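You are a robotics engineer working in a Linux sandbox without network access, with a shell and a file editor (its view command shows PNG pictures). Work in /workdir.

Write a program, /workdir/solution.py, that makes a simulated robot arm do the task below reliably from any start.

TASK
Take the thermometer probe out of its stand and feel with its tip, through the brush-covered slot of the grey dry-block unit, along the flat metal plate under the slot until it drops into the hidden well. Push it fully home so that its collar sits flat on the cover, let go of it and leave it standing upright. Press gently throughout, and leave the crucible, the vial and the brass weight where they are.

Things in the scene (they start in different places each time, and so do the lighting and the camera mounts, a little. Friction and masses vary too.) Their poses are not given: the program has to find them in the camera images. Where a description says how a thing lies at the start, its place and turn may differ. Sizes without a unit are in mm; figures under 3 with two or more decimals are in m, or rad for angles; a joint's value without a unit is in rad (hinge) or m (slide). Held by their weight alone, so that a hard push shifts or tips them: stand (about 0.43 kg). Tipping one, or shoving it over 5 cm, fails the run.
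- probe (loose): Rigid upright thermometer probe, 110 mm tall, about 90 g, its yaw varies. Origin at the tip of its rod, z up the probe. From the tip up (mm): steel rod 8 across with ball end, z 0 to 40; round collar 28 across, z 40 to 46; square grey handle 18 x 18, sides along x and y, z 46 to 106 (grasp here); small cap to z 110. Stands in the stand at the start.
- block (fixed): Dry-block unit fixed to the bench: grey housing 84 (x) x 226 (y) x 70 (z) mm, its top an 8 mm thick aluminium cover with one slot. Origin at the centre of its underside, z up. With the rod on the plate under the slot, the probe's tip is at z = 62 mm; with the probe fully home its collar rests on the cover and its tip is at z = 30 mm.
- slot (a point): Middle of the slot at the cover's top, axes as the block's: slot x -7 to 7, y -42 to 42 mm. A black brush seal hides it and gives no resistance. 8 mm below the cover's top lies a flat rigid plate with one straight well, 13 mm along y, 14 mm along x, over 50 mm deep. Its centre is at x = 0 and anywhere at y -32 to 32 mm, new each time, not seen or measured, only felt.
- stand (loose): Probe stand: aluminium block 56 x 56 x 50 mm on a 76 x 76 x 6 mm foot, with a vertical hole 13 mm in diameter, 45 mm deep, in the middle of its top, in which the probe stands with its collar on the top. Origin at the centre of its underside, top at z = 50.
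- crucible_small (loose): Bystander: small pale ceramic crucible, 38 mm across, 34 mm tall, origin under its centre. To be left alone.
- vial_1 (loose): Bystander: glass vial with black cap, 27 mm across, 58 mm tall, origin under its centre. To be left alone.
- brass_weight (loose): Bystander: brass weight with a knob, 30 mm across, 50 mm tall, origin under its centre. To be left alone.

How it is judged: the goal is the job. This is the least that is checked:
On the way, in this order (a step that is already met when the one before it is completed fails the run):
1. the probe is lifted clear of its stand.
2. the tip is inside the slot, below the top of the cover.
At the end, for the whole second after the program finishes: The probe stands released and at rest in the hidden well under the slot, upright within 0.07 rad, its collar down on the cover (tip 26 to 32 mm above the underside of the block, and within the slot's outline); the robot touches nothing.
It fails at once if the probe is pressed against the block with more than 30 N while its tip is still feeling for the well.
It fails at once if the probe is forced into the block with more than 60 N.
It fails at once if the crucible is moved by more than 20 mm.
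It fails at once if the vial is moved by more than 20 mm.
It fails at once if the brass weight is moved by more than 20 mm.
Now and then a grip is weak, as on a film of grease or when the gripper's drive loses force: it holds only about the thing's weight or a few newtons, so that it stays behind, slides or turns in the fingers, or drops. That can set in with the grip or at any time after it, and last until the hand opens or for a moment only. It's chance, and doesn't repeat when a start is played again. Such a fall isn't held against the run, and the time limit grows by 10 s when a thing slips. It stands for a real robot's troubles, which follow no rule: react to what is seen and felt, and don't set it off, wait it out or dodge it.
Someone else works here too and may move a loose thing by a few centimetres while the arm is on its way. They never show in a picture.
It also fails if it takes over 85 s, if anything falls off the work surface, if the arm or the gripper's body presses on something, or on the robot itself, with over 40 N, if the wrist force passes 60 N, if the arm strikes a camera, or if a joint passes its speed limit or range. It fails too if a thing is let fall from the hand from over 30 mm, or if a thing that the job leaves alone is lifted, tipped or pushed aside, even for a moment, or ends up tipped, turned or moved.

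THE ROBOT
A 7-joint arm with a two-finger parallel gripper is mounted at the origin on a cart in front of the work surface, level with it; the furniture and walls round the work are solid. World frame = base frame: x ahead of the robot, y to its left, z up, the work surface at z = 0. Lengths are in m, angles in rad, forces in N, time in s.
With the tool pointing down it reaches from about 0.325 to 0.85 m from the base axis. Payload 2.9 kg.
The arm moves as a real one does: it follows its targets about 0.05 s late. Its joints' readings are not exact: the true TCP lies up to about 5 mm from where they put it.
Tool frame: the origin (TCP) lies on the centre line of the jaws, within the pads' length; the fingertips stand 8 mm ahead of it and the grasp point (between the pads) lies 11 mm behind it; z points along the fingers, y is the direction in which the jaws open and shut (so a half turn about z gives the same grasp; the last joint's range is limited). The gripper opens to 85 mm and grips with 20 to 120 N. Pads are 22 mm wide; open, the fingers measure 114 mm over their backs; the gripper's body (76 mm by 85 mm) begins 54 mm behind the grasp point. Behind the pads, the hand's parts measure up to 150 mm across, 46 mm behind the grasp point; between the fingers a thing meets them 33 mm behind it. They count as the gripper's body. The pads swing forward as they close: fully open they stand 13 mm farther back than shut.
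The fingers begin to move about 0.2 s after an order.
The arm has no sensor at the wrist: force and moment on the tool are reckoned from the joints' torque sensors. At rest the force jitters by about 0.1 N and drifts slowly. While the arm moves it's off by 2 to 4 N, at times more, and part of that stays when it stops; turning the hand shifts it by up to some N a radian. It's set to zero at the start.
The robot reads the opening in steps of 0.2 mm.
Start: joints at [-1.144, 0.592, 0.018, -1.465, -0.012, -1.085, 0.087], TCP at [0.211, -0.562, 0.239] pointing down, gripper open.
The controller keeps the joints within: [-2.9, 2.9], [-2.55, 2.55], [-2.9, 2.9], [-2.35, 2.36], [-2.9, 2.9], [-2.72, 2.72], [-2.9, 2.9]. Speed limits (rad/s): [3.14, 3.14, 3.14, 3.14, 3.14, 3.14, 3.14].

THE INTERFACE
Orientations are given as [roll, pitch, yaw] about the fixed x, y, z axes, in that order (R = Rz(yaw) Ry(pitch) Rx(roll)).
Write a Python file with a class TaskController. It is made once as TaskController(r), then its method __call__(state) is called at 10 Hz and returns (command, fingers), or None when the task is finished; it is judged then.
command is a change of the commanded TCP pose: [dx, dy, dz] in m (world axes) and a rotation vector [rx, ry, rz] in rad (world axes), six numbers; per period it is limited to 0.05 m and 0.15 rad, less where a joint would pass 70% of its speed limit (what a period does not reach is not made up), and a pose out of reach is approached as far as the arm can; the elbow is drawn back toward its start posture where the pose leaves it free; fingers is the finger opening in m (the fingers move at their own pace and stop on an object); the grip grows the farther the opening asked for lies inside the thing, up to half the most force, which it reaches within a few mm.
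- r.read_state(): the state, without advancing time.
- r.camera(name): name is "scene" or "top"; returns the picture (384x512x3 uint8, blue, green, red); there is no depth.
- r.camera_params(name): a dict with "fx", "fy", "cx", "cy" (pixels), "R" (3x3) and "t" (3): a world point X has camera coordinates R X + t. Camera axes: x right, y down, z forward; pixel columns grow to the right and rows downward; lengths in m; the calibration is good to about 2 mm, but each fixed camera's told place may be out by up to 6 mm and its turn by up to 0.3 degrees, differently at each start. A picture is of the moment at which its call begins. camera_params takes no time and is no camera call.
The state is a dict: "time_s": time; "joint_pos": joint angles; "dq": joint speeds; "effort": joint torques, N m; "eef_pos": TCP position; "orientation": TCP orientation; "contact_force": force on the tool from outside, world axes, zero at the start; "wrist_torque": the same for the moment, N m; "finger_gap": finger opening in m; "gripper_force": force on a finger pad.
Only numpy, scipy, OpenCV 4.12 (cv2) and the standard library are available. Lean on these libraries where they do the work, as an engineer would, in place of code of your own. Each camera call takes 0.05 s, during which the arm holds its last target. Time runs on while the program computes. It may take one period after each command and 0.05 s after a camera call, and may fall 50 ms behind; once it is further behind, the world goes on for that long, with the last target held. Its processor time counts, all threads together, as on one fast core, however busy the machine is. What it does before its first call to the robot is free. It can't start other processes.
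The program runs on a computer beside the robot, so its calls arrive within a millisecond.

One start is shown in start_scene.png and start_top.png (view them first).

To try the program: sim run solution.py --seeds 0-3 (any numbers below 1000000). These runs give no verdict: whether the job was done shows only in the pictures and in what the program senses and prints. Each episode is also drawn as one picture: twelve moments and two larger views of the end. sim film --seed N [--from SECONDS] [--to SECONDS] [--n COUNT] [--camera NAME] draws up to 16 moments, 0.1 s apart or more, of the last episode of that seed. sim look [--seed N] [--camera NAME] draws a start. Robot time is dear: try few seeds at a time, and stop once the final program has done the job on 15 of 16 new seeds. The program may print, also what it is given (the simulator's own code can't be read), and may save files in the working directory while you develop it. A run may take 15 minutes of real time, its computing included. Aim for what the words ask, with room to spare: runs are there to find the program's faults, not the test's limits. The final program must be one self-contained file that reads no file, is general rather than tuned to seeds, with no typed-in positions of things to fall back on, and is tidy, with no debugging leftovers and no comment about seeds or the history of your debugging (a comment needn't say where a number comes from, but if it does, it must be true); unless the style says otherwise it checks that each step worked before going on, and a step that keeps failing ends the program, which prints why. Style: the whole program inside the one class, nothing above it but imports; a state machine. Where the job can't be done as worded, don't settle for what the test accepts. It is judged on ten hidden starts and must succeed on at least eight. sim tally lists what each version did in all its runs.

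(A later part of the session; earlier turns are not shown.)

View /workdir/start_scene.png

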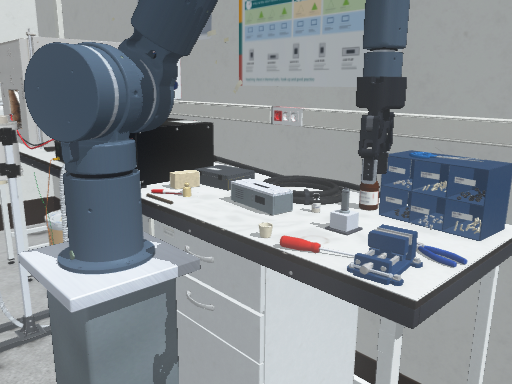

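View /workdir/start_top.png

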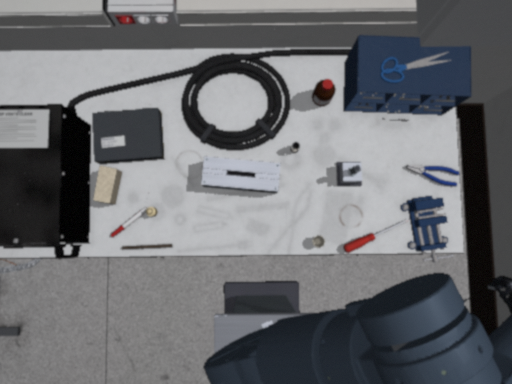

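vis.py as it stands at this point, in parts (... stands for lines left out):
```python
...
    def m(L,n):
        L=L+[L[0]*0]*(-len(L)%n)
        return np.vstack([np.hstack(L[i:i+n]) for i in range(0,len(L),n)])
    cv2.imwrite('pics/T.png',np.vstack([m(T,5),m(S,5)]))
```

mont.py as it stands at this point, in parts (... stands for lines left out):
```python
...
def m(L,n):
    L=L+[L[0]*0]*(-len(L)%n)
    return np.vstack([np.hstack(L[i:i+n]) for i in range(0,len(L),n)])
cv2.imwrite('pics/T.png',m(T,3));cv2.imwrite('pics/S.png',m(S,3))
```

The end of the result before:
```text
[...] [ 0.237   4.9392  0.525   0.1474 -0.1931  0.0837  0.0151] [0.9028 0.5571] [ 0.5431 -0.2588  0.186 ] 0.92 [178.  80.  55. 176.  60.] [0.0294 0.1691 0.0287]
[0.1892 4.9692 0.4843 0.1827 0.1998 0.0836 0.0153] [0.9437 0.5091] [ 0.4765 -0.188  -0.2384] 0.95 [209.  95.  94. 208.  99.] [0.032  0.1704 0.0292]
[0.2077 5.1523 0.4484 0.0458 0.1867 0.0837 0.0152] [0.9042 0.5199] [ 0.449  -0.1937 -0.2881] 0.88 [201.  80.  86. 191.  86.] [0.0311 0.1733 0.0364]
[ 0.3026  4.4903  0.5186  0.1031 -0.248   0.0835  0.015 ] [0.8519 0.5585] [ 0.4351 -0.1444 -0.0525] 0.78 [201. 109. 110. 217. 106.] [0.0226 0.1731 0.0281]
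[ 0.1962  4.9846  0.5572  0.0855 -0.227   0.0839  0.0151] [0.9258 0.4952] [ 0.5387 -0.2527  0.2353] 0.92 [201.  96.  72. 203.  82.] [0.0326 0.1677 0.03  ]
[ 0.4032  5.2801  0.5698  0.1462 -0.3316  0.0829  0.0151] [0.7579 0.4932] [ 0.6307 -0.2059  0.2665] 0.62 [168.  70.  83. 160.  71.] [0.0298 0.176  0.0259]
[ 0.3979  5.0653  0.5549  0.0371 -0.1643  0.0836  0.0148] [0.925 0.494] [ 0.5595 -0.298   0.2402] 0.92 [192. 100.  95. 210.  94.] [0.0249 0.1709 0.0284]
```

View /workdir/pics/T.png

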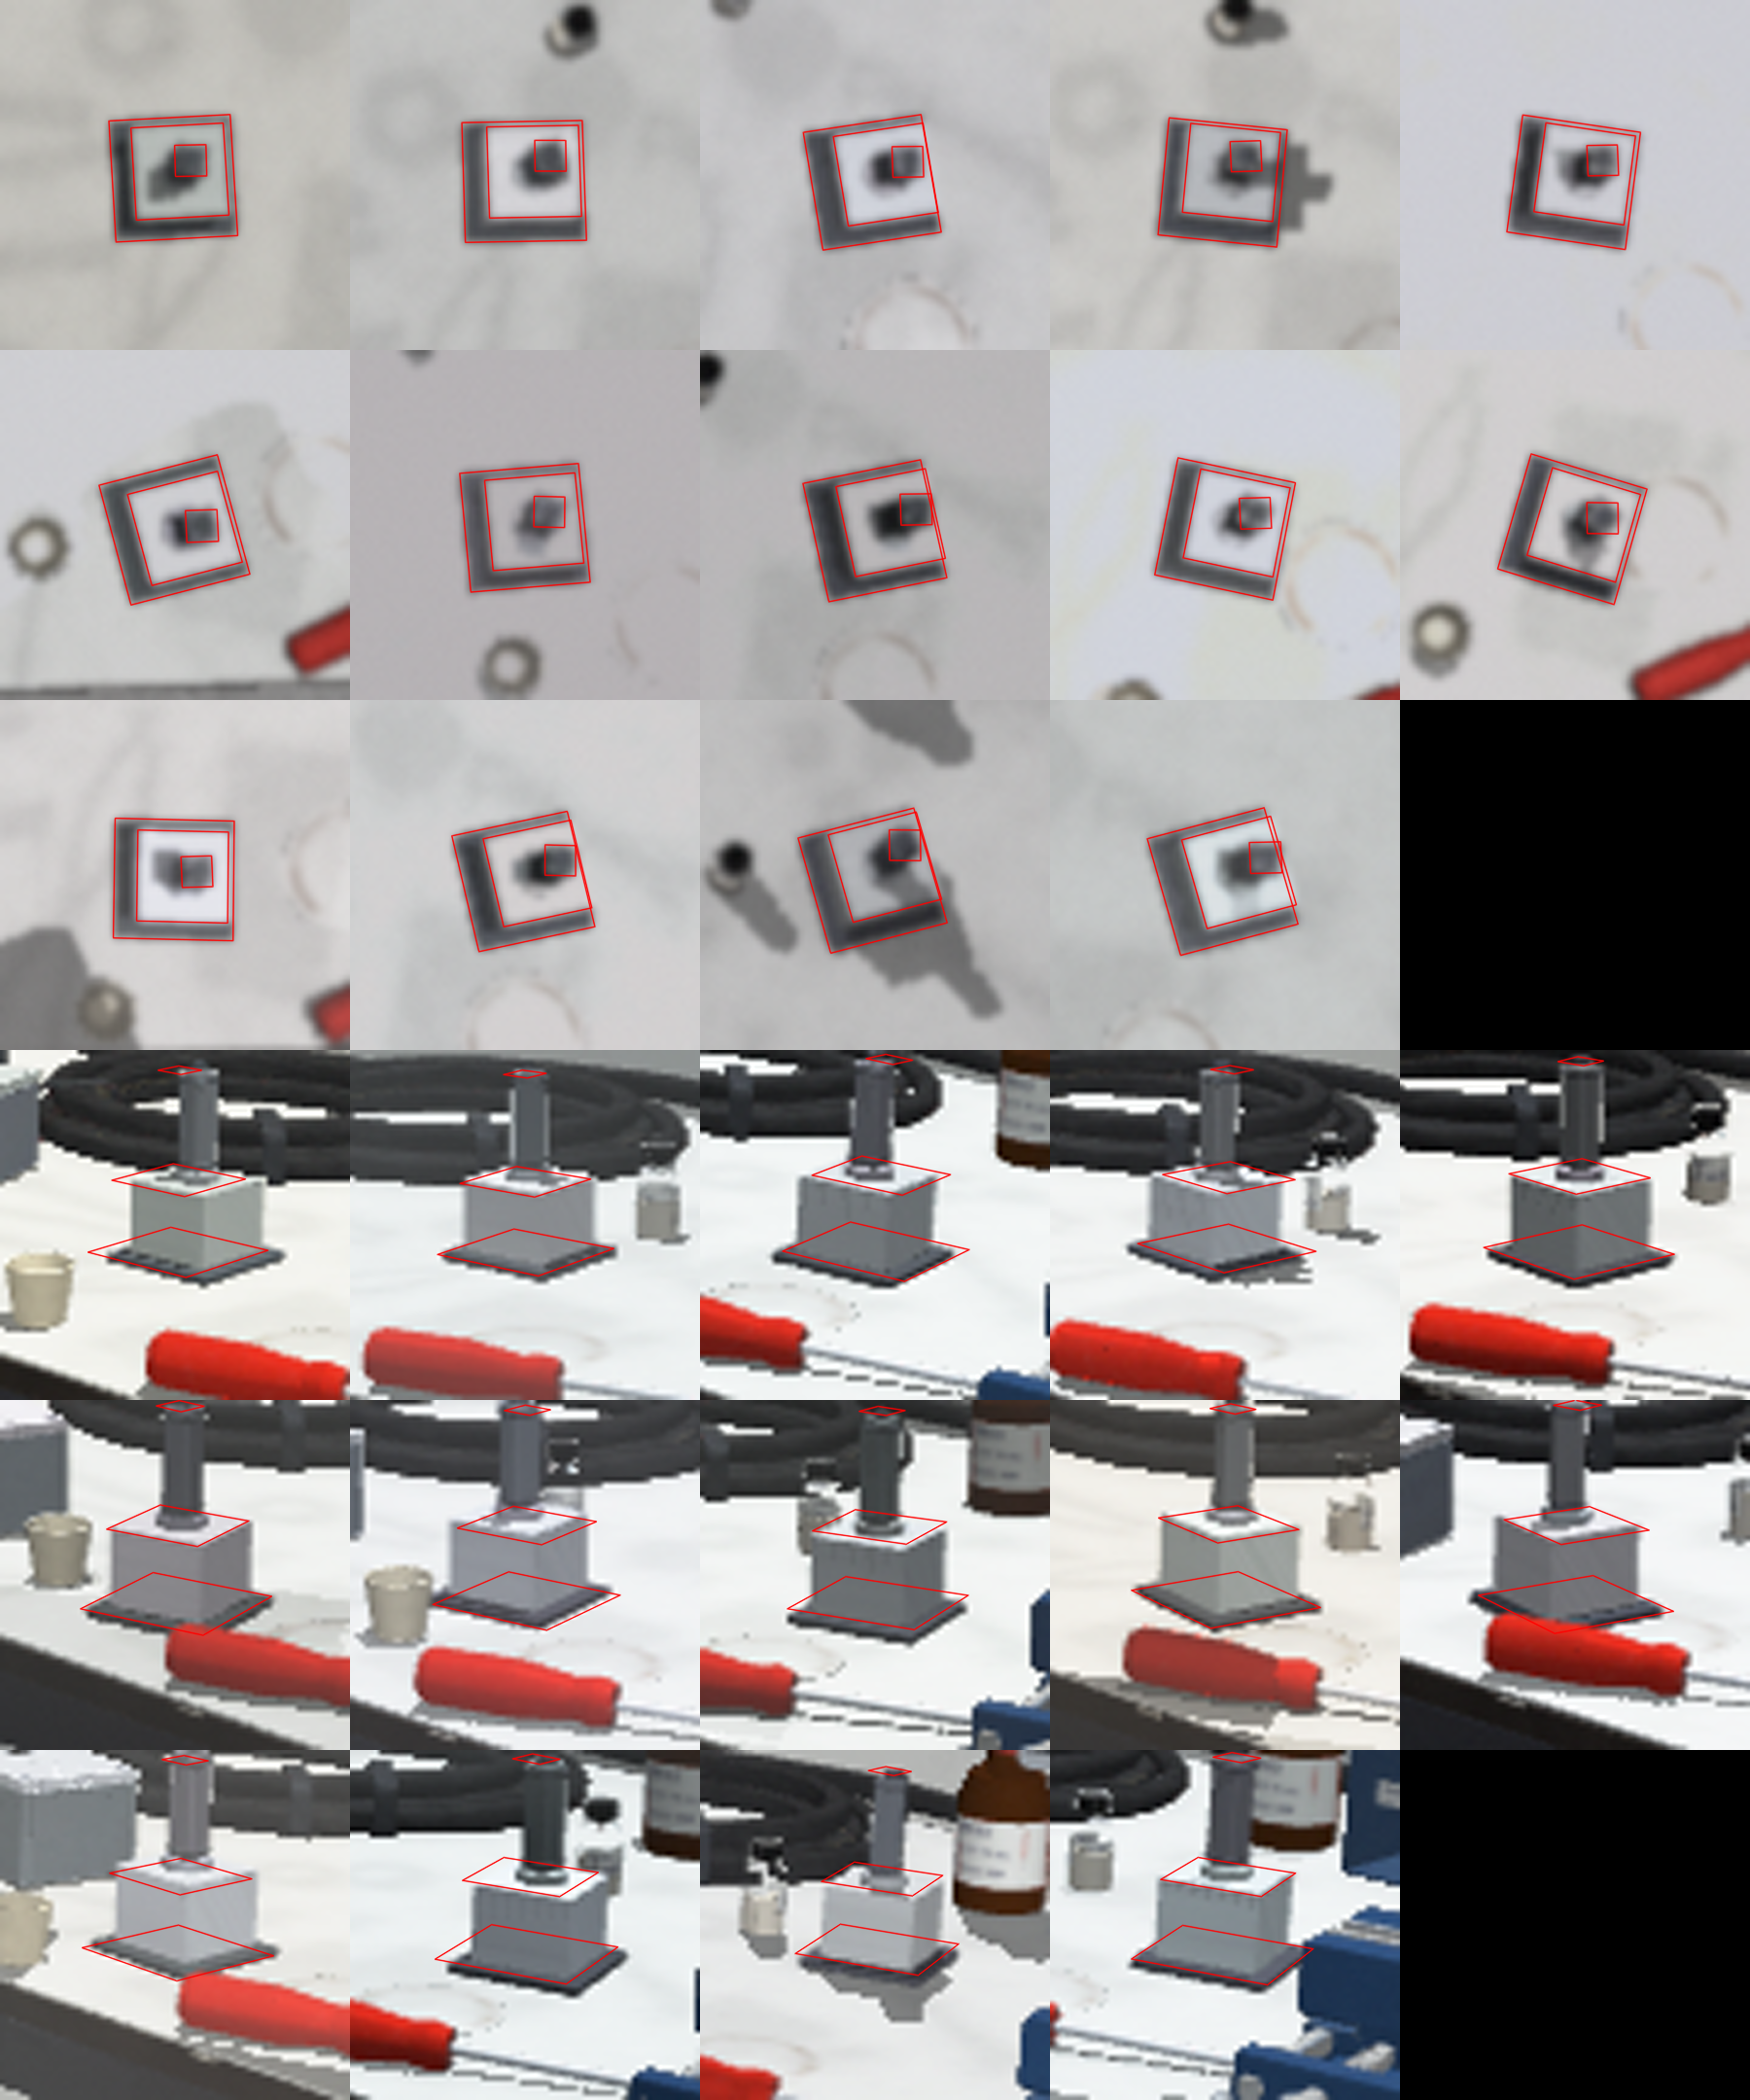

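```bash
cd /workdir; mkdir -p e; (sed '/^if __name__/,$d' vis.py; cat <<'E'
import pickle
from scipy.spatial.transform import Rotation as Rot
class TaskController(V):
    def __init__(s,r):
        s.r=r;s.g=s.run();s.log=[];s.pics={};s.f=.085;s.tag=''
    def __call__(s,st):
        s.st=st;s.p=np.array(st['eef_pos']);s.R=Rot.from_euler('xyz',st['orientation'])
        if not s.log: s.cp=s.p.copy();s.cR=s.R
        s.log.append((s.tag,s.cp.copy(),st))
        try: c=next(s.g)
        except StopIteration:
            pickle.dump((s.log,s.pics,s.cams,s.info),open('/workdir/e/x.pkl','wb'));return None
        c=np.r_[c,np.zeros(6-len(c))]
        s.cp=s.cp+c[:3];s.cR=Rot.from_rotvec(c[3:])*s.cR
        return c,s.f
    def wait(s,n):
        for _ in range(n): yield np.zeros(3)
    def move(s,p,yaw,v=.25):
        d=np.array(p)-s.cp;w=(Rot.from_euler('xyz',[np.pi,0,yaw])*s.cR.inv()).as_rotvec()
        n=int(max(np.linalg.norm(d)/v*15,np.linalg.norm(w)/1.*15,4))+1
        u=np.linspace(0,1,n+1)
        for k in np.diff(3*u*u-2*u**3): yield np.r_[d,w]*k
        yield from s.wait(2)
    def snap(s,k): s.pics[k]=(s.r.camera('top'),s.r.camera('scene'),s.st)
    def run(s):
        s.cams=[s.r.camera_params(n) for n in('top','scene')];cam=s.cams[0]
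        s.snap('start');g=cv2.cvtColor(s.pics['start'][0],cv2.COLOR_BGR2GRAY).astype(np.float32)
        _,sl,sy,_,_=s.find_slot(cam,g)[0];p,q=s.fit_stand(cam,g,s.find_stand(cam,g)[0][1]);s.info=(sl,sy,p)
        eye=-cam['R'].T@cam['t']
        for k,(h,z) in enumerate([(p[:2]+[0,-.16],.17),(p[:2]+[.0,-.0],.17)]):
            d=h-eye[:2];yaw=np.arctan2(d[1],d[0])
            s.tag='hover'
            yield from s.move([*h,z],yaw);s.snap('o%d'%k)
            s.f=0;yield from s.wait(10);s.snap('c%d'%k);s.f=.085
        yield from s.move([*p[:2],.17],sy);s.snap('above')
        s.tag='down';yield from s.move([*p[:2],.085],sy,.1);s.snap('down')
        s.tag='close';s.f=0.01;yield from s.wait(14);s.snap('grip')
        s.tag='lift';yield from s.move([*p[:2],.185],sy,.1);s.snap('lift')
        s.tag='carry';yield from s.move([*sl,.185],sy);s.snap('carry')
        yield from s.move([*sl,.075+.078],sy,.1);s.snap('low')
        s.tag='touch';yield from s.wait(3);f0=s.st['contact_force'][2]
        for _ in range(50):
            if s.st['contact_force'][2]-f0>6:break
            yield [0,0,-.0005]
        s.tag='hold';yield from s.wait(5);s.snap('touch')
        s.tag='slide'
        for _ in range(30):
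            if np.linalg.norm(s.st['contact_force'])>22:break
            yield [-np.sin(sy)*.001,np.cos(sy)*.001,0]
        s.tag='hold';yield from s.wait(5)
E
) > exp1.py; sim run exp1.py --seeds 1
cat > show.py <<'E'
import pickle,numpy as np,cv2
np.set_printoptions(precision=2,suppress=True,linewidth=200)
log,pics,cams,info=pickle.load(open('e/x.pkl','rb'));print(info)
for t,cp,s in log: print('%5.2f %-6s'%(s['time_s'],t),cp*1e3,(s['eef_pos']-cp)*1e3,s['contact_force'],s['wrist_torque'],'%.1f %.1f'%(s['finger_gap']*1e3,s['gripper_force']))
ks=['o0','c0','o1','c1','above','down','grip','lift','carry','touch']
def m(L,n):
    L=L+[L[0]*0]*(-len(L)%n)
    return np.vstack([np.hstack(L[i:i+n]) for i in range(0,len(L),n)])
cv2.imwrite('pics/T.png',m([cv2.resize(pics[k][0][60:300,170:470],None,fx=2,fy=2,interpolation=cv2.INTER_CUBIC) for k in ks],3))
cv2.imwrite('pics/S.png',m([cv2.resize(pics[k][1][90:240,180:380],None,fx=3,fy=3,interpolation=cv2.INTER_CUBIC) for k in ks],3))
E
python3 show.py
```

View /workdir/pics/T.png

View /workdir/pics/S.png

```text
seed 1: ran (27.52 s, 0.22 s of it while the program computed)
  peaks (forces smoothed over 0.04 s; joint_speed as a share of its limit): {'wrist_N': 2.73, 'joint_speed': 0.28}
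seed 1 drawn, picture: /workdir/pics/film_15_1.png
1 run
(array([0.54, 0.23]), np.float64(0.31435690630197616), array([ 0.52, -0.09,  0.03]))
 0.00        [ 212.45 -561.1   238.89] [0. 0. 0.] [0. 0. 0.] [ 0.01 -0.01  0.  ] 85.3 0.0
 0.42 hover  [ 213.67 -559.87  238.62] [-1.25 -1.35  0.5 ] [-0.46  2.04 -0.56] [ 0.1   0.01 -0.02] 85.3 0.0
 0.52 hover  [ 217.22 -556.3   237.82] [-3.72 -4.57  2.14] [-2.63  0.3   0.2 ] [-0.04  0.13 -0.11] 85.3 0.0
 0.62 hover  [ 222.9  -550.58  236.53] [-2.74 -6.8   3.73] [ 1.35 -0.45  0.08] [-0.01 -0.05  0.1 ] 84.9 0.0
 0.72 hover  [ 230.53 -542.9   234.81] [-4.7  -6.46  2.81] [-1.51  0.46 -1.27] [ 0.11  0.07 -0.08] 84.9 0.0
 0.82 hover  [ 239.93 -533.43  232.68] [-6.07 -6.29  2.47] [ 0.46  2.94 -0.73] [0.12 0.01 0.1 ] 84.9 0.0
 0.92 hover  [ 250.9  -522.38  230.2 ] [-6.06 -6.3   2.3 ] [-1.17  1.57  0.64] [-0.02  0.04 -0.05] 84.9 0.0
 1.02 hover  [ 263.27 -509.93  227.4 ] [-6.61 -6.62  2.34] [ 0.54 -0.69  0.38] [-0.05 -0.    0.05] 84.9 0.0
 1.12 hover  [ 276.85 -496.26  224.33] [-7.1  -7.13  2.55] [ 0.8   1.14 -0.4 ] [ 0.06 -0.    0.11] 84.9 0.0
 1.22 hover  [ 291.44 -481.57  221.03] [-7.5  -7.61  2.78] [0.21 0.46 1.33] [-0.09 -0.    0.04] 84.9 0.0
 1.32 hover  [ 306.88 -466.03  217.54] [-7.84 -7.97  2.99] [-0.09 -0.46  1.19] [-0.1 -0.  -0. ] 84.9 0.0
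 1.42 hover  [ 322.96 -449.83  213.91] [-8.08 -8.25  3.16] [-0.09  1.45 -0.44] [0.08 0.03 0.  ] 84.9 0.0
 1.52 hover  [ 339.51 -433.17  210.16] [-8.25 -8.41  3.26] [ 0.64 -0.13  0.43] [-0.03 -0.02  0.06] 84.9 0.0
 1.62 hover  [ 356.34 -416.23  206.36] [-8.33 -8.45  3.36] [0.25 2.08 0.26] [ 0.01 -0.03  0.05] 84.9 0.0
 1.72 hover  [ 373.26 -399.2   202.53] [-8.14 -8.51  4.17] [-0.53  0.77 -0.38] [ 0.05  0.01 -0.03] 84.9 0.0
 1.82 hover  [ 390.08 -382.25  198.73] [-7.69 -8.71  5.89] [-1.09 -0.11  0.53] [-0.04  0.03 -0.1 ] 84.9 0.0
 1.92 hover  [ 406.63 -365.59  194.99] [-7.13 -9.09  8.57] [-0.17  0.31  0.74] [-0.04  0.01 -0.  ] 84.9 0.0
 2.02 hover  [ 422.72 -349.4   191.35] [-6.69 -9.41 10.47] [-0.31  1.04 -1.1 ] [ 0.15 -0.02 -0.03] 84.9 0.0
 2.12 hover  [ 438.15 -333.86  187.86] [-7.92 -8.61  9.78] [ 0.03 -0.95 -0.12] [ 0.01 -0.   -0.04] 84.9 0.0
 2.22 hover  [ 452.75 -319.16  184.56] [-10.42  -7.15   8.18] [0.78 0.33 1.04] [-0.07 -0.03  0.04] 84.9 0.0
 2.32 hover  [ 466.32 -305.49  181.49] [-13.25  -5.71   6.57] [-1.34  1.11 -0.28] [ 0.06  0.06 -0.07] 84.9 0.0
 2.42 hover  [ 478.69 -293.04  178.69] [-12.25  -5.     6.46] [-0.04 -0.12  1.73] [-0.13 -0.01 -0.01] 84.9 0.0
 2.52 hover  [ 489.67 -281.99  176.21] [-10.02  -4.23   6.12] [0.67 0.64 1.12] [-0.04 -0.02  0.06] 84.9 0.0
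 2.62 hover  [ 499.06 -272.53  174.09] [-7.13 -4.    4.35] [ 2.3   1.26 -0.29] [ 0.1  -0.07  0.16] 84.9 0.0
 2.72 hover  [ 506.7  -264.85  172.36] [-5.36 -3.23  2.06] [ 0.57  1.78 -1.59] [ 0.19 -0.02  0.04] 84.9 0.0
 2.82 hover  [ 512.38 -259.13  171.08] [-3.81 -2.59  0.77] [ 0.71  0.92 -0.83] [ 0.12 -0.02  0.07] 84.9 0.0
 2.92 hover  [ 515.92 -255.56  170.28] [-2.15 -1.89  0.4 ] [-0.4   0.16 -1.64] [ 0.15  0.01 -0.06] 84.9 0.0
 3.02 hover  [ 517.14 -254.33  170.  ] [-0.57 -0.94  0.25] [0.92 1.12 1.28] [-0.06 -0.05  0.06] 84.9 0.0
 3.12 hover  [ 517.14 -254.33  170.  ] [ 0.13 -0.67  0.31] [0.33 1.62 0.34] [ 0.02 -0.02  0.02] 84.9 0.0
 3.22 hover  [ 517.14 -254.33  170.  ] [ 0.26 -0.82  0.44] [0.3  1.36 0.58] [-0.02 -0.01  0.06] 84.9 0.0
 3.42 hover  [ 517.14 -254.33  170.  ] [ 0.7  -0.6   0.58] [-0.54  1.67  0.45] [-0.01  0.01 -0.03] 84.9 0.0
 3.52 hover  [ 517.14 -254.33  170.  ] [ 1.24 -0.16  0.73] [ 1.14  2.73 -0.58] [ 0.12 -0.03  0.12] 84.9 0.0
 3.62 hover  [ 517.14 -254.33  170.  ] [0.6  0.42 0.6 ] [ 1.68  1.19 -1.1 ] [ 0.14 -0.02  0.14] 72.9 0.0
 3.72 hover  [ 517.14 -254.33  170.  ] [-0.54 -0.41 -0.01] [ 0.67  1.81 -1.54] [0.18 0.02 0.08] 58.6 0.0
 3.82 hover  [ 517.14 -254.33  170.  ] [-0.96 -1.22  0.07] [ 0.22  3.49 -2.28] [0.27 0.02 0.07] 43.6 0.0
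 3.92 hover  [ 517.14 -254.33  170.  ] [-0.81 -0.75  0.19] [0.36 2.34 0.15] [ 0.05 -0.01  0.05] 27.7 0.0
 4.02 hover  [ 517.14 -254.33  170.  ] [-0.79 -0.74  0.3 ] [0.1  2.35 0.25] [0.04 0.   0.04] 11.9 0.0
 4.12 hover  [ 517.14 -254.33  170.  ] [-0.78 -0.74  0.43] [ 0.77  2.55 -0.78] [ 0.14 -0.04  0.06] 0.2 0.0
 4.22 hover  [ 517.14 -254.33  170.  ] [-1.59 -0.41  0.56] [ 0.32  1.04 -0.92] [0.1  0.   0.04] 0.0 0.0
 4.32 hover  [ 517.14 -254.33  170.  ] [-1.48 -0.44  0.7 ] [ 0.42  1.53 -0.45] [ 0.08 -0.    0.05] 0.0 0.0
 4.52 hover  [ 517.14 -249.85  170.  ] [-1.17 -4.12  0.74] [-0.37  0.32 -1.06] [0.06 0.05 0.02] 0.0 0.0
 4.62 hover  [ 517.14 -237.69  170.  ] [-0.01 -9.3  -0.12] [ 1.46 -2.05  0.48] [-0.09 -0.1   0.01] 0.0 0.0
 4.72 hover  [ 517.14 -219.77  170.  ] [ -4.44 -10.44  -4.92] [ 0.29  0.76 -0.26] [-0.08 -0.02  0.05] 13.3 0.0
 4.82 hover  [ 517.14 -198.01  170.  ] [ -4.95 -12.32  -3.31] [ 1.19 -0.93 -0.31] [-0.01 -0.01  0.11] 28.3 0.0
 4.92 hover  [ 517.14 -174.33  170.  ] [ -3.81 -11.84  -1.46] [ 0.64  0.97 -0.62] [ 0.09 -0.01  0.06] 43.2 0.0
 5.02 hover  [ 517.14 -150.65  170.  ] [ -3.49 -11.59  -0.83] [3.16 2.19 2.43] [-0.11 -0.14  0.32] 58.0 0.0
 5.12 hover  [ 517.14 -128.89  170.  ] [ -3.53 -10.14  -0.75] [2.44 2.68 0.4 ] [ 0.06 -0.09  0.26] 72.3 0.0
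 5.22 hover  [ 517.14 -110.97  170.  ] [-3.49 -7.75 -0.63] [ 2.21  3.7  -0.24] [ 0.15 -0.05  0.27] 84.5 0.0
 5.32 hover  [517.14 -98.81 170.  ] [-3.04 -4.61 -0.48] [2.49 3.98 0.99] [ 0.08 -0.1   0.3 ] 84.9 0.0
 5.42 hover  [517.14 -94.33 170.  ] [-2.13 -0.45 -0.13] [ 2.35  2.48 -0.02] [ 0.14 -0.07  0.21] 84.9 0.0
 5.52 hover  [517.14 -94.33 170.  ] [-1.65  1.08 -0.03] [2.26 2.62 0.13] [ 0.08 -0.07  0.26] 84.9 0.0
 5.62 hover  [517.14 -94.33 170.  ] [-1.67  1.06 -0.03] [0.45 1.76 0.14] [ 0.03 -0.01  0.12] 84.9 0.0
 5.82 hover  [517.14 -94.33 170.  ] [-2.47 -0.51  0.32] [ 1.88  1.85 -0.55] [ 0.09 -0.02  0.23] 84.9 0.0
 5.92 hover  [517.14 -94.33 170.  ] [-3.07 -1.33  0.8 ] [1.09 3.69 0.37] [ 0.07 -0.05  0.22] 84.9 0.0
 6.02 hover  [517.14 -94.33 170.  ] [-3.81 -0.62  0.78] [ 0.72  2.87 -0.75] [0.12 0.   0.16] 72.9 0.0
 6.12 hover  [517.14 -94.33 170.  ] [-2.3  -0.6   1.88] [ 1.12  2.27 -1.11] [0.14 0.01 0.16] 58.6 0.0
 6.22 hover  [517.14 -94.33 170.  ] [-0.85 -0.62  2.92] [0.25 3.12 0.09] [ 0.11 -0.01  0.12] 43.4 0.0
 6.32 hover  [517.14 -94.33 170.  ] [-0.63 -0.61  2.38] [ 0.05  4.11 -0.13] [ 0.12 -0.    0.15] 27.7 0.0
 6.42 hover  [517.14 -94.33 170.  ] [-0.94 -0.52  1.14] [0.69 3.1  0.23] [ 0.06 -0.01  0.17] 11.9 0.0
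 6.52 hover  [517.14 -94.33 170.  ] [-0.97 -0.52  0.5 ] [ 2.92  2.31 -0.02] [ 0.09 -0.06  0.31] 0.2 0.0
 6.62 hover  [517.14 -94.33 170.  ] [-0.8  -0.54  0.38] [3.35 3.04 0.01] [ 0.08 -0.06  0.37] 0.0 0.0
 6.72 hover  [517.14 -94.33 170.  ] [-0.65 -0.54  0.41] [2.85 3.21 0.35] [ 0.07 -0.08  0.35] 0.0 0.0
 6.92 hover  [517.14 -94.33 170.  ] [-0.57 -0.57  0.39] [ 3.1   3.16 -0.02] [ 0.09 -0.09  0.36] 0.0 0.0
 7.02 hover  [517.14 -94.33 170.  ] [-0.57 -0.55  0.38] [3.34 1.67 0.22] [ 0.04 -0.09  0.32] 0.0 0.0
 7.12 hover  [517.14 -94.33 170.  ] [-0.26  0.24  0.25] [0.91 2.7  1.06] [-0.01 -0.04  0.22] 13.3 0.0
 7.22 hover  [517.14 -94.33 170.  ] [ 1.58  1.94 -0.56] [2.55 3.28 0.26] [ 0.05 -0.08  0.31] 28.3 0.0
 7.32 hover  [517.14 -94.33 170.  ] [ 1.9   2.   -1.92] [2.08 3.45 1.6 ] [ 0.   -0.14  0.32] 43.2 0.0
 7.42 hover  [517.14 -94.33 170.  ] [ 0.35  2.12 -3.3 ] [ 0.74  4.12 -0.46] [0.12 0.   0.29] 58.0 0.0
 7.52 hover  [517.14 -94.33 170.  ] [-0.14  2.12 -3.17] [2.15 4.54 1.95] [ 0.01 -0.18  0.4 ] 72.3 0.0
 7.62 hover  [517.14 -94.33 170.  ] [ 0.09  2.07 -2.92] [ 2.65  5.29 -0.49] [ 0.16 -0.05  0.49] 84.5 0.0
 7.72 hover  [517.14 -94.33 170.  ] [ 0.29  2.03 -2.87] [2.66 5.59 1.21] [ 0.11 -0.15  0.51] 84.9 0.0
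 7.82 hover  [517.14 -94.33 170.  ] [ 0.16  1.96 -2.87] [2.06 5.64 0.36] [ 0.13 -0.08  0.5 ] 84.9 0.0
 7.92 hover  [517.14 -94.33 170.  ] [ 0.13  1.95 -2.86] [1.91 5.57 0.1 ] [ 0.15 -0.06  0.51] 84.9 0.0
 8.02 hover  [517.14 -94.33 170.  ] [ 0.11  1.92 -2.84] [ 3.4   7.02 -0.46] [ 0.19 -0.06  0.63] 84.9 0.0
 8.12 hover  [517.14 -94.33 170.  ] [ 0.08  1.88 -2.83] [1.76 7.61 0.71] [ 0.19 -0.1   0.65] 84.9 0.0
 8.22 hover  [517.14 -94.33 170.  ] [ 0.06  1.86 -2.82] [ 2.15  8.83 -2.21] [0.25 0.13 0.75] 84.9 0.0
 8.32 hover  [517.14 -94.33 170.  ] [ 0.03  1.82 -2.81] [ 3.1   7.26 -0.14] [ 0.18 -0.07  0.61] 84.9 0.0
 8.42 hover  [517.14 -94.33 170.  ] [ 0.02  1.81 -2.8 ] [ 1.58  9.52 -0.95] [0.24 0.04 0.8 ] 84.9 0.0
 8.52 hover  [517.14 -94.33 170.  ] [ 0.03  1.86 -2.79] [1.42 8.88 0.54] [ 0.24 -0.09  0.74] 84.9 0.0
 8.62 hover  [517.14 -94.33 170.  ] [-0.05  1.24 -2.72] [ 1.21 10.31 -0.55] [ 0.31 -0.02  0.78] 84.9 0.0
 8.72 hover  [517.14 -94.33 170.  ] [-0.74 -2.55 -1.09] [ 1.5   8.89 -0.19] [ 0.18 -0.01  0.8 ] 84.9 0.0
 8.92 down   [517.14 -94.33 168.57] [-1.83 -1.4   1.33] [0.36 8.66 0.32] [ 0.24 -0.02  0.72] 84.9 0.0
 9.02 down   [517.14 -94.33 164.58] [-0.75 -1.25  5.63] [ 2.2   6.58 -0.88] [0.16 0.02 0.55] 84.9 0.0
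 9.12 down   [517.14 -94.33 158.51] [ 1.09 -1.32  9.59] [0.87 7.14 1.95] [ 0.18 -0.09  0.6 ] 84.9 0.0
 9.22 down   [517.14 -94.33 150.81] [ 1.83 -0.96  8.86] [1.03 9.08 0.97] [ 0.25 -0.08  0.75] 84.9 0.0
 9.32 down   [517.14 -94.33 141.95] [ 2.03 -0.76  7.05] [2.19 8.83 2.34] [ 0.22 -0.26  0.74] 84.9 0.0
 9.42 down   [517.14 -94.33 132.39] [-0.07 -0.5   5.17] [2.04 7.97 0.18] [ 0.21 -0.08  0.67] 84.9 0.0
 9.52 down   [517.14 -94.33 122.61] [-0.75 -0.46  4.6 ] [1.56 9.98 1.03] [ 0.25 -0.13  0.83] 84.9 0.0
 9.62 down   [517.14 -94.33 113.05] [-0.85 -0.42  4.39] [1.88 9.44 1.29] [ 0.24 -0.15  0.78] 84.9 0.0
 9.72 down   [517.14 -94.33 104.19] [-1.03 -0.38  3.93] [0.19 9.4  1.29] [ 0.24 -0.13  0.79] 84.9 0.0
 9.82 down   [517.14 -94.33  96.49] [-1.21 -0.37  3.25] [1.81 9.07 0.42] [ 0.23 -0.09  0.75] 84.9 0.0
 9.92 down   [517.14 -94.33  90.42] [-1.33 -0.35  2.38] [1.54 8.74 0.36] [ 0.23 -0.09  0.72] 84.9 0.0
10.02 down   [517.14 -94.33  86.43] [-1.5  -0.35  1.33] [1.77 9.04 0.7 ] [ 0.24 -0.13  0.75] 84.9 0.0
10.12 down   [517.14 -94.33  85.  ] [-2.23 -0.28 -0.1 ] [1.86 9.03 0.79] [ 0.24 -0.15  0.76] 84.9 0.0
10.22 down   [517.14 -94.33  85.  ] [-3.2  -0.25 -0.62] [ 3.82  7.49 -0.31] [ 0.2  -0.1   0.62] 84.9 0.0
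10.32 down   [517.14 -94.33  85.  ] [-3.83 -0.21 -0.28] [2.65 8.34 0.4 ] [ 0.22 -0.12  0.7 ] 84.9 0.0
10.52 close  [517.14 -94.33  85.  ] [-3.42 -0.27  0.01] [2.57 9.45 0.44] [ 0.24 -0.09  0.79] 84.9 0.0
10.62 close  [517.14 -94.33  85.  ] [-1.87 -0.37  0.05] [ 2.71  8.38 -0.96] [0.22 0.01 0.7 ] 84.9 0.0
10.72 close  [517.14 -94.33  85.  ] [-1.28 -0.54 -0.07] [ 1.95  7.92 -0.29] [ 0.22 -0.03  0.65] 72.9 0.0
10.82 close  [517.14 -94.33  85.  ] [-0.78 -0.47  0.01] [2.77 8.39 0.01] [ 0.19 -0.08  0.7 ] 58.6 0.0
10.92 close  [517.14 -94.33  85.  ] [-0.3  -0.49  0.2 ] [ 2.75  9.01 -0.56] [ 0.24 -0.02  0.74] 43.4 0.0
11.02 close  [517.14 -94.33  85.  ] [ 0.13 -0.63  0.37] [ 2.96  9.17 -0.15] [ 0.19 -0.03  0.75] 27.7 0.2
11.12 close  [517.14 -94.33  85.  ] [ 0.46 -0.88  0.54] [1.59 8.74 1.31] [0.13 0.04 0.78] 20.4 58.1
11.22 close  [517.14 -94.33  85.  ] [ 0.58 -0.7   0.54] [1.46 7.83 2.28] [0.2  0.08 0.66] 20.4 58.1
11.32 close  [517.14 -94.33  85.  ] [-0.44 -0.61  0.35] [ 3.25  7.46 -1.23] [ 0.01 -0.17  0.68] 17.8 23.8
11.42 close  [517.14 -94.33  85.  ] [-0.76 -0.67  0.28] [ 3.69  7.19 -0.14] [-0.06 -0.19  0.68] 18.0 3.5
11.52 close  [517.14 -94.33  85.  ] [-0.91 -0.59  0.31] [ 4.02  6.91 -0.09] [-0.04 -0.22  0.65] 18.0 3.3
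11.62 close  [517.14 -94.33  85.  ] [-1.02 -0.5   0.35] [ 3.57  7.09 -0.69] [-0.06 -0.17  0.67] 18.0 3.3
11.72 close  [517.14 -94.33  85.  ] [-1.08 -0.51  0.36] [ 3.52  6.75 -0.9 ] [-0.06 -0.13  0.66] 18.0 3.2
11.82 close  [517.14 -94.33  85.  ] [-1.13 -0.51  0.36] [ 3.31  6.66 -1.14] [-0.06 -0.12  0.64] 18.0 3.2
12.02 lift   [517.14 -94.33  86.27] [-1.59 -0.44 -0.89] [ 4.37  5.63 -1.  ] [-0.13 -0.18  0.58] 18.0 3.3
12.12 lift   [517.14 -94.33  89.86] [-2.57 -0.32 -3.74] [ 3.45  7.1  -0.23] [-0.07 -0.21  0.69] 18.0 3.2
12.22 lift   [517.14 -94.33  95.4 ] [-4.26 -0.28 -7.88] [ 2.39  8.59 -1.54] [-0.02 -0.12  0.79] 18.0 3.2
12.32 lift   [517.14 -94.33 102.54] [-4.46 -0.09 -8.39] [ 1.93  7.26 -2.87] [0.14 0.12 0.63] 18.0 2.3
12.42 lift   [517.14 -94.33 110.93] [-2.84 -0.04 -6.26] [0.98 9.34 0.14] [ 0.3  -0.05  0.78] 18.0 2.5
12.52 lift   [517.14 -94.33 120.2 ] [-1.6 -0.3 -4.4] [0.99 8.85 0.32] [ 0.27 -0.06  0.72] 17.8 3.2
12.62 lift   [517.14 -94.33 130.01] [-1.25 -0.41 -3.77] [ 2.05  9.5  -0.06] [ 0.25 -0.03  0.81] 13.7 0.0
12.72 lift   [517.14 -94.33 139.99] [-1.24 -0.5  -3.73] [ 0.75  7.65 -0.95] [0.21 0.08 0.64] 10.1 0.0
12.82 lift   [517.14 -94.33 149.8 ] [-1.25 -0.51 -3.65] [ 3.4   8.39 -0.62] [ 0.21 -0.04  0.7 ] 10.1 0.0
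12.92 lift   [517.14 -94.33 159.07] [-1.23 -0.52 -3.36] [ 2.02  8.11 -0.98] [0.21 0.04 0.67] 10.1 0.0
13.02 lift   [517.14 -94.33 167.46] [-1.18 -0.56 -2.87] [0.9  7.96 0.29] [ 0.21 -0.02  0.66] 10.1 0.0
13.12 lift   [517.14 -94.33 174.6 ] [-1.15 -0.54 -2.27] [ 1.56  7.83 -1.03] [0.21 0.07 0.64] 10.1 0.0
13.22 lift   [517.14 -94.33 180.14] [-1.14 -0.54 -1.53] [1.58 9.02 0.13] [ 0.23 -0.01  0.75] 10.1 0.0
13.32 lift   [517.14 -94.33 183.73] [-1.09 -0.54 -0.62] [2.16 9.45 0.19] [ 0.23 -0.04  0.78] 10.1 0.0
13.42 lift   [517.14 -94.33 185.  ] [-1.07 -0.53  0.41] [1.83 8.1  0.55] [ 0.22 -0.07  0.67] 10.1 0.0
13.52 lift   [517.14 -94.33 185.  ] [-1.23 -0.45  0.63] [2.5  9.51 0.47] [ 0.25 -0.11  0.79] 10.1 0.0
13.62 lift   [517.14 -94.33 185.  ] [-1.19 -0.46  0.88] [ 1.88  8.8  -0.51] [ 0.22 -0.    0.72] 10.1 0.0
13.82 carry  [517.29 -92.   185.  ] [-1.21 -2.26  1.01] [ 3.12  8.37 -1.16] [0.21 0.02 0.74] 10.1 0.0
13.92 carry  [517.69 -85.32 185.  ] [-1.14 -5.09  1.22] [ 1.5   7.67 -2.09] [0.13 0.14 0.71] 10.1 0.0
14.02 carry  [518.33 -74.79 185.  ] [-0.47 -6.36  1.19] [2.04 7.79 0.12] [ 0.19 -0.08  0.7 ] 10.1 0.0
14.12 carry  [519.18 -60.88 185.  ] [ 0.46 -7.34  1.27] [1.74 8.28 0.19] [ 0.19 -0.05  0.73] 10.1 0.0
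14.22 carry  [520.2  -44.08 185.  ] [ 1.17 -8.24  1.34] [ 2.87  7.86 -0.27] [ 0.19 -0.06  0.68] 10.1 0.0
14.32 carry  [521.37 -24.86 185.  ] [ 0.51 -9.08  0.92] [ 1.26  8.08 -0.57] [0.18 0.03 0.71] 10.1 0.0
14.42 carry  [522.66  -3.71 185.  ] [ 0.14 -9.84  0.93] [ 2.36  7.18 -1.4 ] [0.17 0.05 0.6 ] 10.1 0.0
14.52 carry  [524.03  18.88 185.  ] [ -1.15 -10.77   0.85] [0.81 8.58 0.21] [ 0.21 -0.05  0.71] 10.1 0.0
14.62 carry  [525.46  42.44 185.  ] [ -3.32 -12.02   0.94] [ 0.18  7.89 -1.02] [0.2  0.09 0.66] 10.1 0.0
14.72 carry  [526.92  66.48 185.  ] [ -3.04 -13.12   2.94] [2.73 7.04 0.08] [ 0.19 -0.09  0.58] 10.1 0.0
14.82 carry  [528.39  90.52 185.  ] [ -2.35 -14.03   5.53] [2.11 7.86 1.14] [ 0.18 -0.09  0.67] 10.1 0.0
14.92 carry  [529.82 114.07 185.  ] [ -2.7  -12.9    5.32] [1.19 8.9  1.18] [ 0.24 -0.11  0.72] 10.1 0.0
15.02 carry  [531.19 136.67 185.  ] [ -3.01 -11.92   4.9 ] [2.35 7.77 0.08] [ 0.2  -0.06  0.65] 10.1 0.0
15.12 carry  [532.48 157.81 185.  ] [ -2.93 -11.26   4.81] [ 0.67  8.02 -0.39] [0.2  0.02 0.65] 10.1 0.0
15.22 carry  [533.65 177.03 185.  ] [ -2.92 -10.16   4.72] [ 2.27  7.99 -0.73] [0.21 0.03 0.64] 10.1 0.0
15.32 carry  [534.67 193.83 185.  ] [-2.9  -8.82  4.62] [ 3.86  7.65 -1.14] [ 0.21 -0.01  0.58] 10.1 0.0
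15.42 carry  [535.52 207.74 185.  ] [-2.31 -7.25  4.33] [2.65 7.26 1.46] [ 0.21 -0.16  0.58] 10.1 0.0
15.52 carry  [536.16 218.27 185.  ] [-1.96 -4.8   2.62] [ 0.08  8.49 -0.6 ] [0.25 0.08 0.64] 10.1 0.0
15.62 carry  [536.56 224.95 185.  ] [-1.92 -2.89  0.98] [ 0.19  7.91 -0.92] [0.22 0.04 0.61] 10.1 0.0
15.72 carry  [536.7  227.28 185.  ] [-1.69 -0.99  0.24] [ 1.22  8.76 -0.33] [ 0.25 -0.01  0.67] 10.1 0.0
15.82 carry  [536.7  227.28 185.  ] [-1.4  -0.65  0.3 ] [ 0.57  9.48 -1.21] [0.25 0.08 0.78] 10.1 0.0
15.92 carry  [536.7  227.28 185.  ] [-1.37 -0.72  0.33] [-0.18  9.15 -1.08] [0.24 0.1  0.76] 10.1 0.0
16.12 carry  [536.7  227.28 181.67] [-1.39 -0.74  3.45] [0.64 7.44 0.53] [ 0.19 -0.01  0.61] 10.1 0.0
16.22 carry  [536.7  227.28 173.74] [-1.53 -0.96  7.81] [0.57 8.36 2.49] [ 0.19 -0.11  0.75] 10.1 0.0
16.32 carry  [536.7  227.28 164.26] [2.21 1.13 8.38] [3.13 8.99 2.13] [ 0.24 -0.24  0.7 ] 10.1 0.0
16.42 carry  [536.7  227.28 156.33] [-0.6   0.68  3.91] [2.04 8.11 1.75] [ 0.21 -0.24  0.67] 10.1 0.0
16.52 carry  [536.7  227.28 153.  ] [-2.13  0.28 -0.54] [1.1  9.54 0.98] [ 0.25 -0.16  0.81] 10.1 0.0
16.62 carry  [536.7  227.28 153.  ] [-1.8   0.67 -1.56] [1.2  9.85 1.12] [ 0.27 -0.13  0.81] 10.1 0.0
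16.72 carry  [536.7  227.28 153.  ] [-1.82  0.88 -1.46] [0.37 8.48 1.33] [ 0.21 -0.13  0.68] 10.1 0.0
16.92 touch  [536.7  227.28 153.  ] [-1.41 -0.91 -1.19] [ 1.37  8.72 -0.64] [0.22 0.02 0.74] 10.1 0.0
17.02 touch  [536.7  227.28 153.  ] [-1.51 -0.76 -1.05] [0.95 7.77 0.42] [ 0.21 -0.05  0.65] 10.1 0.0
17.12 touch  [536.7  227.28 153.  ] [-1.67 -0.95 -1.2 ] [1.41 8.75 0.17] [ 0.22 -0.07  0.74] 10.1 0.0
17.22 touch  [536.7  227.28 152.5 ] [-0.68 -0.59 -0.55] [ 1.56 10.32 -0.08] [ 0.26 -0.05  0.86] 10.1 0.0
17.32 touch  [536.7  227.28 152.  ] [-1.09 -0.92 -0.28] [ 2.5  9.4 -1. ] [0.25 0.03 0.77] 10.1 0.0
17.42 touch  [536.7  227.28 151.5 ] [-1.96 -0.99 -0.16] [ 2.46  8.85 -0.46] [ 0.23 -0.02  0.73] 10.1 0.0
17.52 touch  [536.7  227.28 151.  ] [-1.5  -0.22  0.41] [ 2.09  7.68 -0.27] [ 0.19 -0.03  0.64] 10.1 0.0
17.62 touch  [536.7  227.28 150.5 ] [-1.11 -0.12  0.9 ] [ 1.09  9.19 -0.12] [ 0.23 -0.01  0.76] 10.1 0.0
17.72 touch  [536.7  227.28 150.  ] [-1.09 -0.27  1.43] [ 1.01  9.71 -0.58] [0.26 0.03 0.8 ] 10.1 0.0
17.82 touch  [536.7  227.28 149.5 ] [-0.96 -0.3   1.94] [ 1.1   9.73 -0.42] [0.24 0.01 0.82] 10.1 0.0
17.92 touch  [536.7  227.28 149.  ] [-0.03  0.12  2.48] [1.84 8.96 0.06] [ 0.23 -0.03  0.74] 10.1 0.0
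18.02 touch  [536.7  227.28 148.5 ] [-0.04  0.02  2.97] [ 0.85  8.98 -0.06] [ 0.22 -0.02  0.76] 10.1 0.0
18.12 touch  [536.7  227.28 148.  ] [-0.9  -0.52  3.04] [2.76 6.91 0.77] [ 0.17 -0.12  0.57] 10.1 0.0
18.22 touch  [536.7  227.28 147.5 ] [-0.14 -0.29  3.23] [1.24 6.25 1.33] [ 0.16 -0.13  0.53] 10.1 0.0
18.32 touch  [536.7  227.28 147.  ] [-0.72 -0.64  1.96] [1.45 6.74 0.34] [ 0.19 -0.04  0.57] 10.1 0.0
18.42 touch  [536.7  227.28 146.5 ] [-1.21 -0.71  1.12] [0.79 8.79 0.61] [ 0.21 -0.07  0.76] 10.1 0.0
18.52 touch  [536.7  227.28 146.  ] [-1.4  -0.01  0.7 ] [1.28 9.   0.33] [ 0.24 -0.05  0.74] 10.1 0.0
18.62 touch  [536.7  227.28 145.5 ] [-0.91  0.23  0.74] [ 1.73  8.01 -0.15] [ 0.2  -0.02  0.67] 10.1 0.0
18.72 touch  [536.7  227.28 145.  ] [-1.07  0.22  0.81] [ 2.7   7.21 -0.14] [ 0.19 -0.06  0.61] 10.1 0.0
18.82 touch  [536.7  227.28 144.5 ] [-1.4   0.08  0.75] [ 1.97  8.17 -0.02] [ 0.23 -0.02  0.66] 10.1 0.0
18.92 touch  [536.7  227.28 144.  ] [-1.25 -0.78  0.47] [2.4  7.26 1.36] [ 0.18 -0.18  0.62] 10.1 0.0
19.02 touch  [536.7  227.28 143.5 ] [-1.31 -0.76  0.55] [1.82 6.81 0.73] [ 0.19 -0.1   0.56] 10.1 0.0
19.12 touch  [536.7  227.28 143.  ] [-1.16 -0.8   0.59] [1.85 7.01 0.38] [ 0.17 -0.07  0.58] 10.1 0.0
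19.22 touch  [536.7  227.28 142.5 ] [-1.1  -0.57  0.61] [1.93 7.58 0.8 ] [ 0.2  -0.12  0.61] 10.1 0.0
19.32 touch  [536.7  227.28 142.  ] [-0.93 -0.58  0.71] [2.83 8.22 0.38] [ 0.21 -0.08  0.68] 10.1 0.0
19.42 touch  [536.7  227.28 141.5 ] [-0.84 -0.38  0.75] [ 2.99  7.73 -0.4 ] [ 0.19 -0.04  0.65] 10.1 0.0
19.52 touch  [536.7  227.28 141.  ] [-0.76 -0.35  0.77] [2.91 7.32 0.54] [ 0.21 -0.1   0.6 ] 10.1 0.0
19.62 touch  [536.7  227.28 140.5 ] [-1.58 -0.69  0.32] [1.75 8.23 0.65] [ 0.23 -0.1   0.67] 10.1 0.0
19.72 touch  [536.7  227.28 140.  ] [-1.43 -0.6   0.38] [0.43 8.42 0.24] [ 0.22 -0.02  0.71] 10.1 0.0
19.82 touch  [536.7  227.28 139.5 ] [-1.39 -0.56  0.49] [ 0.82  7.5  -0.1 ] [0.2  0.   0.64] 10.1 0.0
19.92 touch  [536.7  227.28 139.  ] [-1.21 -0.5   0.7 ] [1.5  7.31 0.2 ] [ 0.18 -0.05  0.61] 10.1 0.0
20.02 touch  [536.7  227.28 138.5 ] [-1.12 -0.31  0.74] [ 1.46  7.63 -0.15] [ 0.19 -0.01  0.63] 10.1 0.0
20.12 touch  [536.7  227.28 138.  ] [-0.97 -0.26  0.77] [ 1.46  7.99 -0.35] [ 0.2  -0.02  0.67] 10.1 0.0
20.22 touch  [536.7  227.28 137.5 ] [-0.83 -0.11  0.84] [0.87 7.89 0.2 ] [ 0.2  -0.03  0.64] 10.1 0.0
20.32 touch  [536.7  227.28 137.  ] [-1.67 -0.53  0.39] [ 1.87  8.49 -1.47] [0.22 0.08 0.7 ] 10.1 0.0
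20.42 touch  [536.7  227.28 136.5 ] [-1.59 -0.44  0.43] [ 2.32  9.23 -1.23] [0.23 0.05 0.76] 10.1 0.0
20.52 touch  [536.7  227.28 136.  ] [-1.47 -0.37  0.45] [2.21 8.26 0.24] [ 0.2  -0.08  0.69] 10.1 0.0
20.62 touch  [536.7  227.28 135.5 ] [-1.31 -0.24  0.56] [2.55 6.88 0.82] [ 0.17 -0.13  0.58] 10.1 0.0
20.72 touch  [536.7  227.28 135.  ] [-1.15 -0.13  0.62] [1.59 6.61 2.51] [ 0.17 -0.24  0.55] 10.1 0.0
20.82 touch  [536.7  227.28 134.5 ] [-0.98 -0.18  0.69] [1.6  6.83 1.14] [ 0.18 -0.13  0.57] 10.1 0.0
20.92 touch  [536.7  227.28 134.  ] [-0.57 -0.89  0.93] [ 0.99  7.68 -0.45] [0.21 0.02 0.67] 10.1 0.0
21.02 touch  [536.7  227.28 133.5 ] [-1.32 -1.    0.58] [2.51 8.25 0.27] [ 0.23 -0.07  0.69] 10.1 0.0
21.12 touch  [536.7  227.28 133.  ] [-1.39 -1.3   0.48] [1.84 6.79 0.48] [ 0.15 -0.07  0.59] 10.1 0.0
21.22 touch  [536.7  227.28 132.5 ] [-1.26 -1.07  0.54] [ 3.6   7.03 -0.31] [ 0.18 -0.06  0.57] 10.1 0.0
21.32 touch  [536.7  227.28 132.  ] [-1.04 -1.06  0.64] [2.27 8.75 0.79] [ 0.23 -0.12  0.74] 10.1 0.0
21.42 touch  [536.7  227.28 131.5 ] [-0.9  -0.91  0.7 ] [1.93 8.62 1.12] [ 0.22 -0.14  0.71] 10.1 0.0
21.52 touch  [536.7  227.28 131.  ] [-0.98 -0.55  0.68] [1.75 9.16 0.81] [ 0.24 -0.11  0.76] 10.1 0.0
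21.62 touch  [536.7  227.28 130.5 ] [-0.81 -0.44  0.76] [2.4  8.36 0.99] [ 0.21 -0.16  0.7 ] 10.1 0.0
21.72 touch  [536.7  227.28 130.  ] [-1.22 -0.53  0.6 ] [1.77 8.84 0.44] [ 0.23 -0.07  0.77] 10.1 0.0
21.82 touch  [536.7  227.28 129.5 ] [-1.96 -0.02  0.31] [3.45 9.72 0.78] [ 0.26 -0.13  0.82] 10.1 0.0
21.92 touch  [536.7  227.28 129.  ] [-1.68 -0.03  0.45] [1.44 8.63 1.16] [ 0.22 -0.11  0.72] 10.1 0.0
22.02 touch  [536.7  227.28 128.5 ] [-1.57  0.12  0.5 ] [ 1.25  8.09 -0.38] [0.21 0.01 0.67] 10.1 0.0
22.12 touch  [536.7  227.28 128.  ] [-1.41  0.13  0.56] [1.9  8.39 0.12] [ 0.23 -0.06  0.68] 10.1 0.0
22.22 hold   [536.7  227.28 128.  ] [-1.38  0.2   0.21] [1.8  8.14 0.12] [ 0.22 -0.05  0.68] 10.1 0.0
22.32 hold   [536.7  227.28 128.  ] [-1.34  0.19  0.28] [1.97 8.08 0.79] [ 0.22 -0.12  0.67] 10.1 0.0
22.42 hold   [536.7  227.28 128.  ] [-1.38  0.18  0.21] [1.79 8.28 0.68] [ 0.22 -0.11  0.68] 10.1 0.0
22.52 hold   [536.7  227.28 128.  ] [-1.24 -0.32  0.36] [1.52 8.46 1.9 ] [ 0.22 -0.17  0.71] 10.1 0.0
22.62 hold   [536.7  227.28 128.  ] [-1.11 -0.73  0.42] [1.02 9.5  1.26] [ 0.24 -0.13  0.79] 10.1 0.0
22.82 slide  [536.39 228.23 128.  ] [-0.81 -1.62  0.4 ] [2.09 8.91 0.88] [ 0.23 -0.13  0.74] 10.1 0.0
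22.92 slide  [536.09 229.18 128.  ] [-0.67 -2.27  0.41] [2.44 9.78 1.  ] [ 0.23 -0.17  0.83] 10.1 0.0
23.02 slide  [535.78 230.13 128.  ] [-0.94 -1.75  0.41] [ 0.7  10.    0.84] [ 0.27 -0.07  0.82] 10.1 0.0
23.12 slide  [535.47 231.08 128.  ] [-1.07 -1.65  0.44] [1.34 8.11 0.72] [ 0.22 -0.09  0.68] 10.1 0.0
23.22 slide  [535.16 232.03 128.  ] [-1.24 -1.49  0.42] [ 4.02  7.96 -0.18] [ 0.2  -0.08  0.66] 10.1 0.0
23.32 slide  [534.85 232.98 128.  ] [-1.35 -1.51  0.41] [2.23 7.47 0.61] [ 0.19 -0.09  0.62] 10.1 0.0
23.42 slide  [534.54 233.94 128.  ] [-1.44 -1.51  0.42] [2.92 7.94 0.03] [ 0.2  -0.05  0.65] 10.1 0.0
23.52 slide  [534.23 234.89 128.  ] [-1.86 -1.67 -0.39] [ 2.48  8.55 -0.29] [ 0.23 -0.06  0.7 ] 10.1 0.0
23.62 slide  [533.92 235.84 128.  ] [-2.04 -1.85 -0.77] [ 2.42  8.7  -0.18] [ 0.23 -0.04  0.73] 10.1 0.0
23.72 slide  [533.61 236.79 128.  ] [-2.14 -1.89 -0.79] [2.77 8.03 0.17] [ 0.21 -0.08  0.67] 10.1 0.0
23.82 slide  [533.3  237.74 128.  ] [-2.23 -1.95 -0.76] [3.38 7.39 0.59] [ 0.18 -0.11  0.63] 10.1 0.0
23.92 slide  [532.99 238.69 128.  ] [-2.34 -2.   -0.79] [ 2.53  7.83 -0.96] [0.22 0.02 0.65] 10.1 0.0
24.02 slide  [532.68 239.64 128.  ] [-1.92 -1.81 -0.57] [ 0.79  7.78 -1.07] [0.2  0.07 0.66] 10.1 0.0
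24.12 slide  [532.37 240.59 128.  ] [-0.69 -1.14  0.19] [ 2.18  7.96 -0.02] [ 0.21 -0.05  0.65] 10.1 0.0
24.22 slide  [532.07 241.54 128.  ] [-0.43 -0.99  0.3 ] [ 1.63  8.62 -0.05] [ 0.23 -0.03  0.7 ] 10.1 0.0
24.32 slide  [531.76 242.49 128.  ] [-0.22 -0.9   0.49] [1.18 7.99 0.4 ] [ 0.22 -0.05  0.67] 10.1 0.0
24.42 slide  [531.45 243.45 128.  ] [-0.04 -0.81  0.63] [ 1.02  8.72 -0.28] [ 0.21 -0.    0.73] 10.1 0.0
24.52 slide  [531.14 244.4  128.  ] [ 0.14 -0.72  0.76] [ 2.61  8.57 -0.8 ] [ 0.22 -0.01  0.73] 10.1 0.0
24.62 slide  [530.83 245.35 128.  ] [-0.63 -1.14  0.87] [2.3  8.01 0.06] [ 0.19 -0.04  0.68] 10.1 0.0
24.72 slide  [530.52 246.3  128.  ] [-0.68 -1.17  0.94] [1.44 9.21 0.9 ] [ 0.25 -0.08  0.76] 10.1 0.0
24.82 slide  [530.21 247.25 128.  ] [-0.76 -1.24  0.38] [ 1.86  7.6  -0.28] [ 0.2  -0.02  0.62] 10.1 0.0
24.92 slide  [529.9 248.2 128. ] [-0.9  -1.37 -0.03] [2.64 8.02 0.18] [ 0.2  -0.09  0.67] 10.1 0.0
25.02 slide  [529.59 249.15 128.  ] [-0.78 -1.29  0.06] [3.08 8.15 0.17] [ 0.22 -0.09  0.68] 10.1 0.0
25.12 slide  [529.28 250.1  128.  ] [-0.75 -1.3   0.19] [3.67 8.64 0.43] [ 0.22 -0.13  0.7 ] 10.1 0.0
25.22 slide  [528.97 251.05 128.  ] [-1.36 -1.69  0.26] [2.   9.44 1.7 ] [ 0.25 -0.19  0.79] 10.1 0.0
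25.32 slide  [528.66 252.   128.  ] [-1.24 -1.64  0.39] [2.4  8.94 0.57] [ 0.24 -0.1   0.75] 10.1 0.0
25.42 slide  [528.36 252.96 128.  ] [-1.12 -1.61  0.52] [1.66 7.66 0.27] [ 0.21 -0.07  0.63] 10.1 0.0
25.52 slide  [528.05 253.91 128.  ] [-1.   -1.59  0.62] [ 2.22  8.39 -0.86] [0.22 0.02 0.7 ] 10.1 0.0
25.62 slide  [527.74 254.86 128.  ] [-0.89 -1.56  0.72] [ 2.33  7.4  -0.62] [ 0.19 -0.    0.62] 10.1 0.0
25.72 slide  [527.43 255.81 128.  ] [-0.79 -1.54  0.83] [ 3.96  8.86 -0.22] [ 0.23 -0.08  0.73] 10.1 0.0
25.82 hold   [527.43 255.81 128.  ] [-0.97 -0.7   0.91] [2.13 8.78 0.31] [ 0.24 -0.08  0.73] 10.1 0.0
25.92 hold   [527.43 255.81 128.  ] [-1.2  -0.19  0.7 ] [ 1.74  9.16 -0.57] [0.23 0.01 0.76] 10.1 0.0
26.02 hold   [527.43 255.81 128.  ] [-1.16 -0.02  0.76] [ 3.08  7.59 -0.11] [ 0.2  -0.06  0.61] 10.1 0.0
26.12 hold   [527.43 255.81 128.  ] [-1.22 -0.04  0.66] [ 2.46  6.87 -1.03] [0.19 0.03 0.55] 10.1 0.0
26.22 hold   [527.43 255.81 128.  ] [-1.54 -0.27 -0.12] [ 2.81  9.64 -0.95] [0.25 0.   0.82] 10.1 0.0
```

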